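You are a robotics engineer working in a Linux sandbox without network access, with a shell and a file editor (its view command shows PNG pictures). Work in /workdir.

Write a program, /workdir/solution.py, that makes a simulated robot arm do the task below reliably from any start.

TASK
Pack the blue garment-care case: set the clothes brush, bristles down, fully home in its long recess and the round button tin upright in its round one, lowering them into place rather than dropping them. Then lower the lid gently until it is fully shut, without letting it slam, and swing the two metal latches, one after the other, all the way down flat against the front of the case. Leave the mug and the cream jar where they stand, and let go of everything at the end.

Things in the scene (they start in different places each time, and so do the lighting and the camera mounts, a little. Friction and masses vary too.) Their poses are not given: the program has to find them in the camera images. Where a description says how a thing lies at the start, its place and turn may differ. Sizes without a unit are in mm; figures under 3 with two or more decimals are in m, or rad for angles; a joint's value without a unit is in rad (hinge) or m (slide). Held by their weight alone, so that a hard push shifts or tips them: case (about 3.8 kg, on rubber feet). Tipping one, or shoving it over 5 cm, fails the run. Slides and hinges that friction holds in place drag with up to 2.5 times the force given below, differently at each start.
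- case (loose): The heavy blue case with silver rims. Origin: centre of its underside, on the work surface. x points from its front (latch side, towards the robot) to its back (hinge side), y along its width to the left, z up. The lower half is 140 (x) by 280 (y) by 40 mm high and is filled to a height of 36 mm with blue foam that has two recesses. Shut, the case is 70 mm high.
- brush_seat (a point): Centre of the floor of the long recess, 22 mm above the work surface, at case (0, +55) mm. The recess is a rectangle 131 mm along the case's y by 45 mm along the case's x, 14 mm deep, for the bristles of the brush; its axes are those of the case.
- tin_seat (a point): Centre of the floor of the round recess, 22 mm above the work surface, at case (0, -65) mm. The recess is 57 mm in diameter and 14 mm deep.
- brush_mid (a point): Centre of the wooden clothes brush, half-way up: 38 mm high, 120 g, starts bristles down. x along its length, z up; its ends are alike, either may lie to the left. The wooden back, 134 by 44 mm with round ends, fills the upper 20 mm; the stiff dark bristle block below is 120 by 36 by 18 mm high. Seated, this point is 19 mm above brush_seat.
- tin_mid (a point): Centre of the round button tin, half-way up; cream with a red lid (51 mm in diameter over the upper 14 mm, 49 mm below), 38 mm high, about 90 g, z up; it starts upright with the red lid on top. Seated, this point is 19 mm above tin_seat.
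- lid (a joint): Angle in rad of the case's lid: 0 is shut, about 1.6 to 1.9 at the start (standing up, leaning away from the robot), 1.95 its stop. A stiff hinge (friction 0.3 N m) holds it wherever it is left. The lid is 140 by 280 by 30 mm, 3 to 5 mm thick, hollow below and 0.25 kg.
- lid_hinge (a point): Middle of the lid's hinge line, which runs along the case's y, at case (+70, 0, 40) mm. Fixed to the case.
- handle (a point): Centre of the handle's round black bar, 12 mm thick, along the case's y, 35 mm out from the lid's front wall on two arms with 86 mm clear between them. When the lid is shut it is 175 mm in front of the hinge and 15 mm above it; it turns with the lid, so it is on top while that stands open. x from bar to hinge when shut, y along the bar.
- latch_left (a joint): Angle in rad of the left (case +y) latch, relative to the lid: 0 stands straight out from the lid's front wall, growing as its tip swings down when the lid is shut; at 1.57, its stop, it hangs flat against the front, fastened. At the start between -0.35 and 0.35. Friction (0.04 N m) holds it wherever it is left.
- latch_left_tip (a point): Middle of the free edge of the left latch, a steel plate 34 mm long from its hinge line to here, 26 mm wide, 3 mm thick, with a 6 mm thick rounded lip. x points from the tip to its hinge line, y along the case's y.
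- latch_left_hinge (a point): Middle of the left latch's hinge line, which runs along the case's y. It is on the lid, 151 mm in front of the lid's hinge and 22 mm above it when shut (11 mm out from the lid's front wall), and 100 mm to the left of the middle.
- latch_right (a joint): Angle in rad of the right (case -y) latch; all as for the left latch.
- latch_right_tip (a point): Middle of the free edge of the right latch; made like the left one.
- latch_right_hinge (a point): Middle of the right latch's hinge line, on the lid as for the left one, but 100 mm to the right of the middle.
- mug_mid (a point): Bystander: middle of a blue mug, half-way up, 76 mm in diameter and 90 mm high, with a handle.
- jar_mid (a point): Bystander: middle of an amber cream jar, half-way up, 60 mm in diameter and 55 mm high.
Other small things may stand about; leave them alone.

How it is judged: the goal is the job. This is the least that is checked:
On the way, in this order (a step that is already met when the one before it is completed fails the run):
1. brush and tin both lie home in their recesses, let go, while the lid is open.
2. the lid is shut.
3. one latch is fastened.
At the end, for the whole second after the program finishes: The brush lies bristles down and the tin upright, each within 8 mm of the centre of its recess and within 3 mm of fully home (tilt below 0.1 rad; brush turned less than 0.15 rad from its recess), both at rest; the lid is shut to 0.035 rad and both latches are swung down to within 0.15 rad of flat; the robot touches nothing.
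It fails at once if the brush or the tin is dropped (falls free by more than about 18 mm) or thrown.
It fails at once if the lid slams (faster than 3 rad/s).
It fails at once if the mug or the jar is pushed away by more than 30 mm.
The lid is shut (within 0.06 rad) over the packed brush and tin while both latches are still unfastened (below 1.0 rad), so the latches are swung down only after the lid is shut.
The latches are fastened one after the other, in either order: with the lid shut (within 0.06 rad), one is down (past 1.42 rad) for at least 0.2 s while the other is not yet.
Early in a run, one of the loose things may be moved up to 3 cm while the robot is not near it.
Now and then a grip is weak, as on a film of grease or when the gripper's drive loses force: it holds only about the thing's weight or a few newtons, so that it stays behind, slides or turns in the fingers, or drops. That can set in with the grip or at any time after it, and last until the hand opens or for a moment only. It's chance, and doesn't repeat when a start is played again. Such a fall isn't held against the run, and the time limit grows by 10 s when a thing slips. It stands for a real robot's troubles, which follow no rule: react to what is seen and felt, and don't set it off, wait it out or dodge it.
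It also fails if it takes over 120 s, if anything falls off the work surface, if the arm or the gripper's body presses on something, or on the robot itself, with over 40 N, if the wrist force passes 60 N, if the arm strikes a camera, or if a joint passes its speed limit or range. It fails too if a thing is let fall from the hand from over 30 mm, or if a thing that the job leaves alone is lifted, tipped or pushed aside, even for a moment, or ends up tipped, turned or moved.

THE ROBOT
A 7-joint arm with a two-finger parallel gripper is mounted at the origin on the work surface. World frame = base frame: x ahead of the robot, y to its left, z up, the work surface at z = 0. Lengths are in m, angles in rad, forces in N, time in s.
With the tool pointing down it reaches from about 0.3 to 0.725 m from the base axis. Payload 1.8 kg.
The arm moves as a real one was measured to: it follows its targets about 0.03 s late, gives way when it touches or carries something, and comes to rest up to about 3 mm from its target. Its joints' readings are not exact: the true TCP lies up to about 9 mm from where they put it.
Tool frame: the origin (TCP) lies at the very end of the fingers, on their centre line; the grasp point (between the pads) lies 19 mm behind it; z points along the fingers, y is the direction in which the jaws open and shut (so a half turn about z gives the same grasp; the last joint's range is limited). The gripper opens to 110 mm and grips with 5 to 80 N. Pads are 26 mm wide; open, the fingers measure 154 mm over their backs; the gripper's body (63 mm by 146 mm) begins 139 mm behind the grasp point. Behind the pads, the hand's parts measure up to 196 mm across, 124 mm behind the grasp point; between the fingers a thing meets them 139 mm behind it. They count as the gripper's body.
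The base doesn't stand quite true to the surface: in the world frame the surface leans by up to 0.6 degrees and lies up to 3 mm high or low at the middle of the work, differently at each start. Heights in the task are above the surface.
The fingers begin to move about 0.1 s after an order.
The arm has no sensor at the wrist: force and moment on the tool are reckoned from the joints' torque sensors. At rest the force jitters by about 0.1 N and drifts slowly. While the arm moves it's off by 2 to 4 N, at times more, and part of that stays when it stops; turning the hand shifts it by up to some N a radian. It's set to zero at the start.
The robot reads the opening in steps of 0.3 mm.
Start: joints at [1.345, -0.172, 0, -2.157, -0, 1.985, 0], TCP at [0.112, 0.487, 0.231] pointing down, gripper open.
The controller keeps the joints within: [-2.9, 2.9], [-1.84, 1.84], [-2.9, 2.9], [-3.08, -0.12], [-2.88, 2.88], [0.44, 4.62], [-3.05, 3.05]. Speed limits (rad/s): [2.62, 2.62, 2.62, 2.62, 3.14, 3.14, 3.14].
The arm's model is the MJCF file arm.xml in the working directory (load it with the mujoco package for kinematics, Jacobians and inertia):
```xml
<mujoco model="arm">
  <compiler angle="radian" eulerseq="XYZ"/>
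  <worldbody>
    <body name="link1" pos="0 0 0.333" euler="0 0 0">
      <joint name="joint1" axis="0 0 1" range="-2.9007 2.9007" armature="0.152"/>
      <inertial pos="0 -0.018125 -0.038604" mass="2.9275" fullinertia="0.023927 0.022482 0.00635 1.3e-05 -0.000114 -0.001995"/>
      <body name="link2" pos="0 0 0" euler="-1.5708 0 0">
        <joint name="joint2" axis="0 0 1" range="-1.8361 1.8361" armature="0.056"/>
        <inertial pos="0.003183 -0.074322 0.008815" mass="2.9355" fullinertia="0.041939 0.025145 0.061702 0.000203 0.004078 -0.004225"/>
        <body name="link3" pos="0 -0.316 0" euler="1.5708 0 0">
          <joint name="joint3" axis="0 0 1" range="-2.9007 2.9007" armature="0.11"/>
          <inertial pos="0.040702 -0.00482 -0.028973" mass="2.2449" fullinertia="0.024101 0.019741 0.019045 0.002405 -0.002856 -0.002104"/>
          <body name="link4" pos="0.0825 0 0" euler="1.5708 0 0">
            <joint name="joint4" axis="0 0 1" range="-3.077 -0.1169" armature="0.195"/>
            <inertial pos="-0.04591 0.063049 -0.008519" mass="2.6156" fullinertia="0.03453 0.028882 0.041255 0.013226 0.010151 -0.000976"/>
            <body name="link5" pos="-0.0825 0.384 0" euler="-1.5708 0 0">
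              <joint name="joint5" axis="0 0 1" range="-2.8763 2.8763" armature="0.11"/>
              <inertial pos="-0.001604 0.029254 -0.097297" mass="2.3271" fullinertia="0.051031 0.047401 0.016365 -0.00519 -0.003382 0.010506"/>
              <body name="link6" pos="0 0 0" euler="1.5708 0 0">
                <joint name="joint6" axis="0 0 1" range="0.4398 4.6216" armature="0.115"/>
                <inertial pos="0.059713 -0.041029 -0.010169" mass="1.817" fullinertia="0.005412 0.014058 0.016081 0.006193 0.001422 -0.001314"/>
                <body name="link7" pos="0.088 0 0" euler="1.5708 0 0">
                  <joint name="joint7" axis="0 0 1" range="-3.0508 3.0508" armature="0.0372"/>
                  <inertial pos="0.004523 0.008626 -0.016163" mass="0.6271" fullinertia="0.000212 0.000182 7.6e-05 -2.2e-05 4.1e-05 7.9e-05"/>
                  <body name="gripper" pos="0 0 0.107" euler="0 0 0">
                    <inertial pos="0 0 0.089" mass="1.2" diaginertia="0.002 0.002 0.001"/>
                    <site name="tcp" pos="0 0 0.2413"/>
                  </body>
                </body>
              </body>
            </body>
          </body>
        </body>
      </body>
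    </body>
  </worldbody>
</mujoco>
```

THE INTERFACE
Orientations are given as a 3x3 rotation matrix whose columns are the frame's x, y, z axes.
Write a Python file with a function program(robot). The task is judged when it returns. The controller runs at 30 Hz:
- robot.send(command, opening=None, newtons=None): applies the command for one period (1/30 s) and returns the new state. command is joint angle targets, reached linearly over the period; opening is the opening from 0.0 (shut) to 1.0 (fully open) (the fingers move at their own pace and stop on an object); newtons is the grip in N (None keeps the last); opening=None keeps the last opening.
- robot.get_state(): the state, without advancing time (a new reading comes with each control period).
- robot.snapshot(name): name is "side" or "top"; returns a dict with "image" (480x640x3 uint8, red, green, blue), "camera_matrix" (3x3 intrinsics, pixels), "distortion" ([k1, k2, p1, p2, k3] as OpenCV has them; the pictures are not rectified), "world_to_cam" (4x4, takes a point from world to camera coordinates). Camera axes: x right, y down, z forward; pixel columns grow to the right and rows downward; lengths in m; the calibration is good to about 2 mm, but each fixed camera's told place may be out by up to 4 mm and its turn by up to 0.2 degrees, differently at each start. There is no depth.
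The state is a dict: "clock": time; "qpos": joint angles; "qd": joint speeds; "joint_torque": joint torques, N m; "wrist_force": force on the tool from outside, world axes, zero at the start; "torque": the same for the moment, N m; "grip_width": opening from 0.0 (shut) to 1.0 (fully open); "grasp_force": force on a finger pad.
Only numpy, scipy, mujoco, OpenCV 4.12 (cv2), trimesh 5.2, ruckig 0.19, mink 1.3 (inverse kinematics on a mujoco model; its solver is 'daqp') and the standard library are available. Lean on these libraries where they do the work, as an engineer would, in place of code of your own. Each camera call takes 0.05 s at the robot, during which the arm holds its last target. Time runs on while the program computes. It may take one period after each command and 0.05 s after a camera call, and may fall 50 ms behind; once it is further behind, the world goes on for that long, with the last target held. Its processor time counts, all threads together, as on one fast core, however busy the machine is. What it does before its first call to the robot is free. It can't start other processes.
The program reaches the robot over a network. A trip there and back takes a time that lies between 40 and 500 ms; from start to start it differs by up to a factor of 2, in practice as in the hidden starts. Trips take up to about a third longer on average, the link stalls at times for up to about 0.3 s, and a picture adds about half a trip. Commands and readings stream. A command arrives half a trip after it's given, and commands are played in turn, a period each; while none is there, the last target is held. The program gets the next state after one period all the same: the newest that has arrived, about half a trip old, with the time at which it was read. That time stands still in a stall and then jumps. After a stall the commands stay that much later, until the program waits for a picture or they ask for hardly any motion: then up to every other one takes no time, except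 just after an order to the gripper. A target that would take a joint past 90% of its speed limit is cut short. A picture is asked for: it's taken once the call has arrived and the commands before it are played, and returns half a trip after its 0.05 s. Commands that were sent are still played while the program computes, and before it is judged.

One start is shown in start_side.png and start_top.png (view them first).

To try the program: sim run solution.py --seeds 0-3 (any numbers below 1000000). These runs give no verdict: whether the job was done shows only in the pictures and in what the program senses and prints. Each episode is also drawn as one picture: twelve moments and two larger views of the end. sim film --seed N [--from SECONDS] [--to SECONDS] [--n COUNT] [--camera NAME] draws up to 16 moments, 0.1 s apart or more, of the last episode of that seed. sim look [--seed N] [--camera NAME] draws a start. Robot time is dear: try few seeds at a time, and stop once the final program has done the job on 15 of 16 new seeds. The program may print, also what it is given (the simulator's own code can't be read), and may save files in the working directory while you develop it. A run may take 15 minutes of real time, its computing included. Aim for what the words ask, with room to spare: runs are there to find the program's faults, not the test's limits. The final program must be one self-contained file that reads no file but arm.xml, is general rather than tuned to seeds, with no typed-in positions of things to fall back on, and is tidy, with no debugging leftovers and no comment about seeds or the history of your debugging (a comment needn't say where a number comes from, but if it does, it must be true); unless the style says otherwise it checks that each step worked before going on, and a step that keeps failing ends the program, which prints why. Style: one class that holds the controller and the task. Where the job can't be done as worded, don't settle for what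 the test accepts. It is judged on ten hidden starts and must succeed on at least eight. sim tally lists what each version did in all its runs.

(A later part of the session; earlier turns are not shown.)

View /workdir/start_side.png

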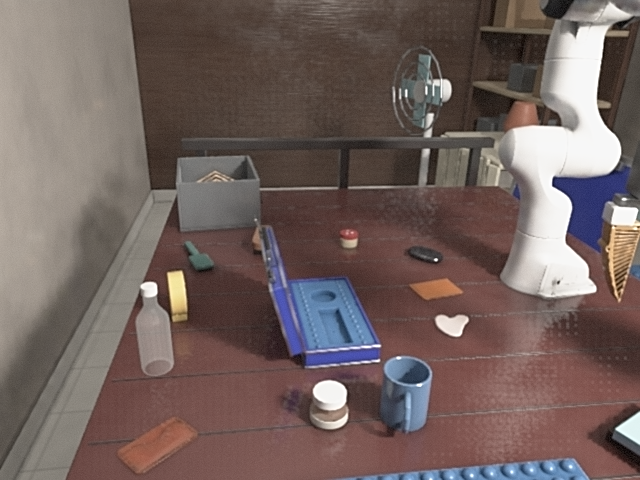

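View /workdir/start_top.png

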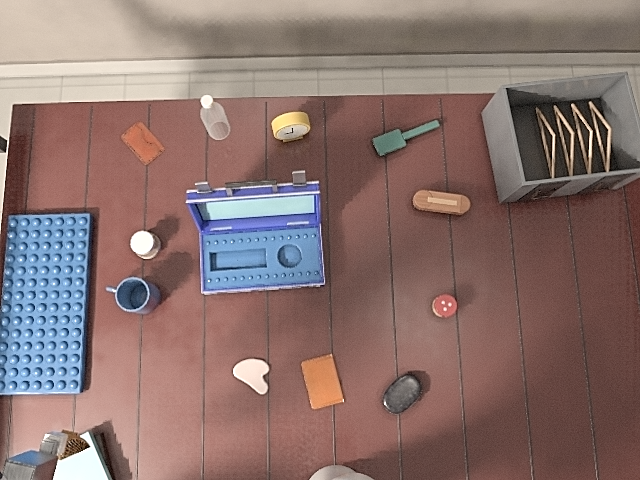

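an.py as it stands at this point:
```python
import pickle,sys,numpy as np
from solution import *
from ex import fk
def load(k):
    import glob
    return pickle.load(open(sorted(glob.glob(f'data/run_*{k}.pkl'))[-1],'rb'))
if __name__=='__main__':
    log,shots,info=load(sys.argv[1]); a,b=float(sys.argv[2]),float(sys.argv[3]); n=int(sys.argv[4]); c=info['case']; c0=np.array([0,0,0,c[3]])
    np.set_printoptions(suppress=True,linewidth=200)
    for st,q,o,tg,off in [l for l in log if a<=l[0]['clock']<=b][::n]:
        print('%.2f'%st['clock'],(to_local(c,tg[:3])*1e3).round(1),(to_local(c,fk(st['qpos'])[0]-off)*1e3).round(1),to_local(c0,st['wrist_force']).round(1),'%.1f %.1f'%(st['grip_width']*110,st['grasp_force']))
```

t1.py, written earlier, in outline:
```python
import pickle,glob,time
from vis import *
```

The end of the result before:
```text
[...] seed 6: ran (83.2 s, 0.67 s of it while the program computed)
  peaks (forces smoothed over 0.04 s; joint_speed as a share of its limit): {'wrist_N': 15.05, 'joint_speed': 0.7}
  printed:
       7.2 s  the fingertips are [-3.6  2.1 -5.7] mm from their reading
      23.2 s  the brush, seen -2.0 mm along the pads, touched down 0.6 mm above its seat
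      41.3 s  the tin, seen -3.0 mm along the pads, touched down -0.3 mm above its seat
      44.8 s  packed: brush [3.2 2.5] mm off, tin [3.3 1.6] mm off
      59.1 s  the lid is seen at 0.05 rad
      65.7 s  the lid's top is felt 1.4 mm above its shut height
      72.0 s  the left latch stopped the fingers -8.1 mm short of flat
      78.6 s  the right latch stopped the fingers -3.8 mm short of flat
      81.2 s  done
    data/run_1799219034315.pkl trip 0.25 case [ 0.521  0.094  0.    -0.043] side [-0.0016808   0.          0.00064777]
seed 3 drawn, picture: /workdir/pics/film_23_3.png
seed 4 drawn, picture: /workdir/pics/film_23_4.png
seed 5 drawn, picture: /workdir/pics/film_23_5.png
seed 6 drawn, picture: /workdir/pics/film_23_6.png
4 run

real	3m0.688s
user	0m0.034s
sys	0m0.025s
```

```bash
cd /workdir; cat > t8.py <<'E'
from an import *
from t1 import draw
np.set_printoptions(suppress=True,linewidth=200)
rows=[]
for k in sys.argv[1:]:
    log,shots,info=load(k); c=info['case']; row=[]
    print(k,[(s[0][0],None if s[3] is None else (to_local(c,s[3][:3])[:2]*1e3).round(1).tolist(),None if s[3] is None else round(s[3][3]-c[3],3)) for s in shots[5:12]])
    for i,h,kk in((6,48,8),(11,72,5.3334),(-2,72,5.3334),(-1,48,8)):
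        n,st,a,cc=shots[i]; v=make_view(a); pts=[]
        if n=='side': v=shifted(v,info['side'])
        if i==6:
            p,R=fk(st['qpos']);p=p-info['offset']; pts=[(ITEM_OUTLINES["brush"][0][0][:, [1, 0, 2]] * [1, 1, -1] + [0,0,.021]) @ R.T + p]; ctr=p
        elif i==11: pts=[to_world(c,o[0]) for o in FOAM_OUTLINES]; ctr=c[:3]+[0,0,.04]
        else: pts=[to_world(c,box((-.0825,-.0795),(y-.013,y+.013),(.028,.062))) for y in(.1,-.1)][:0]; ctr=to_world(c,[-.03,0,.05])
        row.append(cv2.resize(draw(v,a,pts,ctr,h,kk),(480,480)))
    rows.append(np.hstack(row))
cv2.imwrite('m.png',np.vstack(rows))
E
python t8.py 9205 9987 2581 4315; python an.py 4315 67.5 73 4;echo; python an.py 9987 41.5 46 5; echo; python an.py 9987 68 72 5
```

View /workdir/m.png

```text
9205 [('t', [2.6, 0.1], np.float64(-0.003)), ('t', [2.6, 0.1], np.float64(-0.003)), ('t', [2.6, 0.1], np.float64(-0.003)), ('t', [1.3, -0.2], np.float64(0.016)), ('s', [1.3, -0.2], np.float64(0.016)), ('t', [1.3, -0.2], np.float64(0.016)), ('t', [0.0, 0.0], np.float64(0.0))]
9987 [('t', [2.2, 1.2], np.float64(0.001)), ('t', [2.2, 1.2], np.float64(0.001)), ('t', [2.2, 1.2], np.float64(0.001)), ('t', [1.2, 0.7], np.float64(0.014)), ('s', [1.2, 0.7], np.float64(0.014)), ('t', [1.2, 0.7], np.float64(0.014)), ('t', [0.0, 0.0], np.float64(0.0))]
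2581 [('t', [2.5, 0.7], np.float64(-0.006)), ('t', [2.5, 0.7], np.float64(-0.006)), ('t', [2.5, 0.7], np.float64(-0.006)), ('t', [0.5, 0.4], np.float64(0.028)), ('s', [0.5, 0.4], np.float64(0.028)), ('t', [0.5, 0.4], np.float64(0.028)), ('t', [0.0, 0.0], np.float64(0.0))]
4315 [('t', [3.0, 1.2], np.float64(-0.02)), ('t', [3.0, 1.2], np.float64(-0.02)), ('t', [3.0, 1.2], np.float64(-0.02)), ('t', [0.7, 0.6], np.float64(0.01)), ('s', [0.7, 0.6], np.float64(0.01)), ('t', [0.7, 0.6], np.float64(0.01)), ('t', [0.0, 0.0], np.float64(0.0))]
67.55 [-115.7  100.    75.6] [-116.6   99.    85.3] [ 2.2 -1.9  1.3] 6.0 0.0
67.66 [-115.7  100.    70.3] [-116.7   99.    79.8] [ 2.5 -2.1 -0.4] 6.0 0.0
67.82 [-115.7  100.    64.9] [-116.6   99.1   73.6] [ 2.2 -1.8  1.4] 6.0 0.0
67.95 [-115.6  100.    59.6] [-116.8   99.2   68.6] [ 1.6 -0.8  1.4] 6.0 0.0
68.08 [-114.6  100.    54.4] [-116.9   99.4   63. ] [ 1.3 -0.9  2. ] 6.0 0.0
68.20 [-112.5  100.    49.6] [-116.8   99.7   58.4] [ 1.2 -1.8  2. ] 6.0 0.0
68.34 [-109.3  100.    45.4] [-115.7   99.8   53.4] [ 0.8 -2.1  3.3] 6.0 0.7
68.47 [-105.2  100.    42.2] [-114.    99.7   48.9] [-0.3 -1.2  2.9] 6.0 0.7
68.51 [-101.8  100.    40.3] [-113.2   99.7   47.4] [ 0.  -1.6  1.8] 6.0 0.7
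68.75 [-101.1  100.    40. ] [-108.3   99.6   41.6] [-1.2 -2.   0.8] 6.0 0.8
68.88 [-100.1  100.    39.9] [-107.9   99.6   41.6] [-2.3 -1.8  1.7] 6.0 0.8
69.03 [-98.3 100.   39.9] [-104.6   99.5   39.7] [-1.8 -1.8  0.9] 6.0 0.9
69.15 [-96.4 100.   39.8] [-103.3   99.7   38.5] [-2.1 -2.6  1. ] 6.0 0.8
69.23 [-94.5 100.   39.7] [-103.1   99.7   38.7] [-2.2 -2.7  0.4] 6.0 0.9
69.42 [-92.7 100.   39.6] [-100.6   99.7   39.3] [-1.8 -3.1  0.5] 6.0 1.0
69.56 [-90.8 100.   39.6] [-98.7  99.6  38.6] [-2.1 -2.2  0.2] 6.0 1.0
69.65 [-88.9 100.   39.5] [-97.4  99.6  38.5] [-2.4 -2.2  0.1] 6.0 1.0
69.81 [-87.1 100.   39.4] [-95.2  99.5  38.5] [-2.  -2.2  0.6] 6.0 1.1
69.95 [-85.2 100.   39.3] [-93.4  99.4  38.2] [-2.  -2.2 -0.2] 6.0 1.1
70.09 [-83.4 100.   39.3] [-91.3  99.3  38. ] [-1.9 -2.3 -0.2] 6.0 1.1
70.22 [-81.5 100.   39.2] [-89.6  99.3  37.9] [-1.8 -2.8  0.5] 6.0 1.2
70.30 [-79.6 100.   39.1] [-88.4  99.3  37.7] [-1.4 -2.9  0.5] 6.0 1.2
70.48 [-77.8 100.   39. ] [-87.3  99.2  37.4] [-5.  -2.6  2.3] 6.0 2.9
70.59 [-76.5 100.   39. ] [-87.   99.2  37.3] [-6.9 -2.7  3.7] 6.0 3.9
70.70 [-80.1 100.   39. ] [-86.8  99.2  37.3] [-9.8 -2.3  4.9] 6.0 5.2
70.87 [-89.7 100.   38.9] [-86.5  99.2  37.1] [-12.9  -2.5   6.4] 6.0 6.6
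71.02 [-100.4  100.    38.8] [-86.5  99.3  36.9] [-12.8  -3.2   7. ] 6.0 6.5
71.13 [-109.8  100.    40. ] [-87.3  99.3  36.6] [-5.  -4.1  3.5] 6.0 2.9
71.29 [-113.2  100.    47.3] [-92.4  99.2  37.7] [ 2.2 -2.9  1.1] 6.0 0.0
71.40 [-113.2  100.    57.9] [-103.1   99.2   37.5] [ 0.9 -3.1  1.4] 6.0 0.0
71.55 [-113.2  100.    68.6] [-112.4  100.2   40.3] [ 1.  -3.2  0.7] 6.0 0.0
71.68 [-113.2  100.    79.2] [-112.2   99.2   49.6] [ 1.4 -3.4  0.3] 6.0 0.0
71.83 [-113.2  100.    89.1] [-111.9   99.4   62.5] [ 2.2 -3.4  0.6] 6.0 0.0
71.96 [-113.2  100.    93.5] [-112.2   99.4   72.6] [ 1.6 -4.   0.3] 6.0 0.0
72.08 [-113.2   99.9   93.8] [-112.1   99.3   81.6] [ 2.  -3.7  0.1] 6.0 0.0
72.22 [-113.3   97.1   93.7] [-112.1   99.2   92.3] [ 1.1 -2.9  1.6] 6.0 0.0
72.36 [-113.4   86.4   93.5] [-112.7   98.9   94. ] [ 1.5 -3.1  0.3] 6.0 0.0
72.48 [-113.7   65.9   93.2] [-113.3   98.4   93.3] [ 1.5 -2.7  0.4] 6.0 0.0
72.61 [-114.    40.    92.7] [-113.2   93.3   92.3] [ 1.6 -1.3  1.1] 6.0 0.0
72.75 [-114.3   13.4   92.3] [-112.7   74.1   92.2] [ 1.3 -1.1  0.3] 6.0 0.0
72.88 [-114.7  -13.3   91.8] [-113.3   47.7   92.2] [ 0.9 -1.6  0.5] 6.0 0.0

41.50 [  2.7 -64.3  64. ] [ -2.9 -64.9  69.6] [ 1.1  4.3 -1.1] 46.2 25.0
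41.65 [  2.7 -64.3  63.7] [ -0.  -64.9  66.1] [ 1.7  3.6 -0.7] 46.2 25.0
41.82 [  2.7 -64.3  63.7] [  1.4 -64.8  63.1] [ 2.3  3.7 -1.3] 46.2 25.0
41.96 [  2.7 -64.3  63.7] [  1.5 -64.8  62.9] [ 1.9  3.5 -0.7] 46.2 25.0
42.16 [  2.9 -64.2  63.5] [  1.5 -64.8  62.9] [ 1.9  3.5 -0.7] 46.2 25.0
42.33 [  3.9 -63.7  62.7] [  1.5 -64.8  62.9] [ 1.9  3.5 -0.6] 46.2 25.0
42.50 [  3.9 -63.7  61.7] [  1.5 -64.7  62.9] [ 1.8  3.4 -0.5] 46.2 25.0
42.67 [  3.9 -63.7  60.1] [  2.6 -64.2  62. ] [ 2.1  3.1 -0.5] 46.2 25.0
42.83 [  3.9 -63.7  58.4] [  2.7 -64.3  61.3] [ 2.3  3.3 -0.2] 46.2 25.0
42.99 [  3.9 -63.7  56.7] [  2.9 -64.3  59.7] [ 2.4  3.4 -0.7] 46.2 25.0
43.14 [  3.9 -63.7  55.1] [  3.1 -64.2  58.1] [ 2.6  3.5 -0.7] 46.2 25.0
43.29 [  3.9 -63.7  53.4] [  3.1 -64.2  56.8] [ 2.4  3.7 -1.2] 46.2 25.0
43.50 [  3.9 -63.7  51.7] [  3.1 -64.2  54.6] [ 2.   3.9 -1.1] 46.2 25.0
43.65 [  3.9 -63.7  50.1] [  3.1 -64.2  53.1] [ 1.9  4.1 -0.5] 46.2 25.0
43.83 [  3.9 -63.7  48.4] [  3.1 -64.2  51.3] [ 2.1  4.2 -0.7] 46.2 25.0
43.98 [  3.9 -63.7  46.7] [  3.1 -64.2  49.8] [ 2.5  4.3 -1.2] 46.2 25.0
44.16 [  3.9 -63.7  45.1] [  3.1 -64.2  48.2] [ 2.4  4.7 -1.4] 46.2 25.0
44.31 [  3.9 -63.7  43.4] [  3.1 -64.2  47.3] [ 1.9  4.7 -1.3] 46.2 25.0
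44.44 [  3.9 -63.7  41.7] [  3.  -64.2  45.9] [ 1.7  4.9 -1.6] 46.2 25.0
44.62 [  3.9 -63.7  40.1] [  3.1 -64.2  44.2] [1.2 5.  1.5] 46.4 25.0
44.83 [  3.9 -63.7  38.4] [  3.2 -64.1  44. ] [0.8 4.9 4.1] 46.4 25.0
44.96 [  3.9 -63.7  41.7] [  3.3 -64.1  43.9] [-0.   4.9  6.4] 46.4 25.0
45.15 [  3.9 -63.7  42.2] [  3.3 -64.1  43.7] [-0.9  4.7  9.9] 46.4 25.0
45.30 [  3.9 -63.7  42.2] [  3.4 -64.1  43.7] [-1.3  4.5 10.6] 46.4 25.0
45.50 [  3.9 -63.7  42.2] [  3.6 -64.   43.9] [0.1 4.6 6.2] 46.4 25.0
45.62 [  3.9 -63.7  42.2] [  3.6 -64.   43.9] [0.  4.6 6.2] 46.4 25.0
45.80 [  3.9 -63.7  42.2] [  3.6 -64.   43.9] [0.  4.5 6.2] 46.4 25.0
45.97 [  3.9 -63.7  42.2] [  3.5 -64.   43.8] [1.5 5.  0.8] 52.2 0.0

68.03 [-50.  60.  86.] [-53.7  58.   93.5] [ 1.6  5.5 -0.9] 0.5 0.0
68.12 [-50.  60.  86.] [-51.6  59.4  87.8] [ 0.6  4.5 -0. ] 0.5 0.0
68.27 [-50.  60.  86.] [-50.9  59.8  85.5] [0.5 3.7 0.5] 0.5 0.0
68.51 [-50.  60.  86.] [-50.8  59.7  85.6] [0.6 3.6 0.8] 0.5 0.0
68.62 [-50.   60.   84.7] [-50.8  59.7  85.6] [0.5 3.7 0.8] 0.5 0.0
68.77 [-49.9  60.   83. ] [-50.8  59.7  85.6] [0.5 3.7 0.8] 0.5 0.0
69.00 [-49.9  60.1  81.3] [-50.8  59.7  85.2] [0.5 3.8 1. ] 0.5 0.0
69.17 [-49.8  60.1  79.7] [-50.7  59.8  83.1] [0.9 3.7 0.8] 0.5 0.0
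69.32 [-49.7  60.1  78. ] [-50.6  59.8  81.8] [0.9 3.9 0.8] 0.5 0.0
69.48 [-49.7  60.1  76.3] [-50.6  59.8  80.3] [1.2 3.4 1. ] 0.5 0.0
69.67 [-49.6  60.1  74.7] [-50.5  59.8  78.5] [1.3 3.6 1.1] 0.5 0.0
69.86 [-49.6  60.1  73. ] [-50.5  59.8  76.8] [1.4 3.6 1.2] 0.5 0.0
70.01 [-49.5  60.2  71.3] [-50.3  59.9  75.4] [1.1 3.2 3.1] 0.5 1.0
70.15 [-49.5  60.2  69.7] [-50.4  59.9  75.2] [0.8 3.2 4.2] 0.5 1.4
70.35 [-49.4  60.2  68. ] [-50.3  59.9  74.6] [0.3 2.9 7.1] 0.5 3.0
70.42 [-49.5  60.2  71.5] [-50.2  59.9  74.4] [0.1 2.8 8.2] 0.5 3.5
70.66 [-49.6  60.1  72.2] [-50.1  60.   73.8] [-0.7  2.2 11.8] 0.5 5.3
70.78 [-49.6  60.1  72.2] [-50.1  60.   73.7] [-0.6  2.2 12. ] 0.5 5.3
71.00 [-49.6  60.1  72.2] [-49.9  60.1  74. ] [-1.   2.2 10.1] 0.5 4.7
71.18 [-49.6  60.2  72.4] [-50.   60.   74.4] [-0.5  1.9  7.7] 0.5 3.5
71.27 [-49.5  60.2  79.4] [-50.   60.   74.4] [-0.6  1.9  7.7] 0.5 3.5
71.52 [-49.3  60.2  94.5] [-50.   60.   74.4] [-0.6  1.8  7.8] 0.5 3.5
71.68 [-49.2  60.3 100. ] [-50.   60.   75.3] [0.3 2.7 2.8] 0.5 1.2
71.85 [-49.8  60.6  99.9] [-48.1  60.8  86.5] [0.5 3.8 1.3] 0.5 0.0
71.93 [-56.6  64.7  99.3] [-48.2  60.8  96.3] [0.8 3.9 2.4] 0.5 0.0
```

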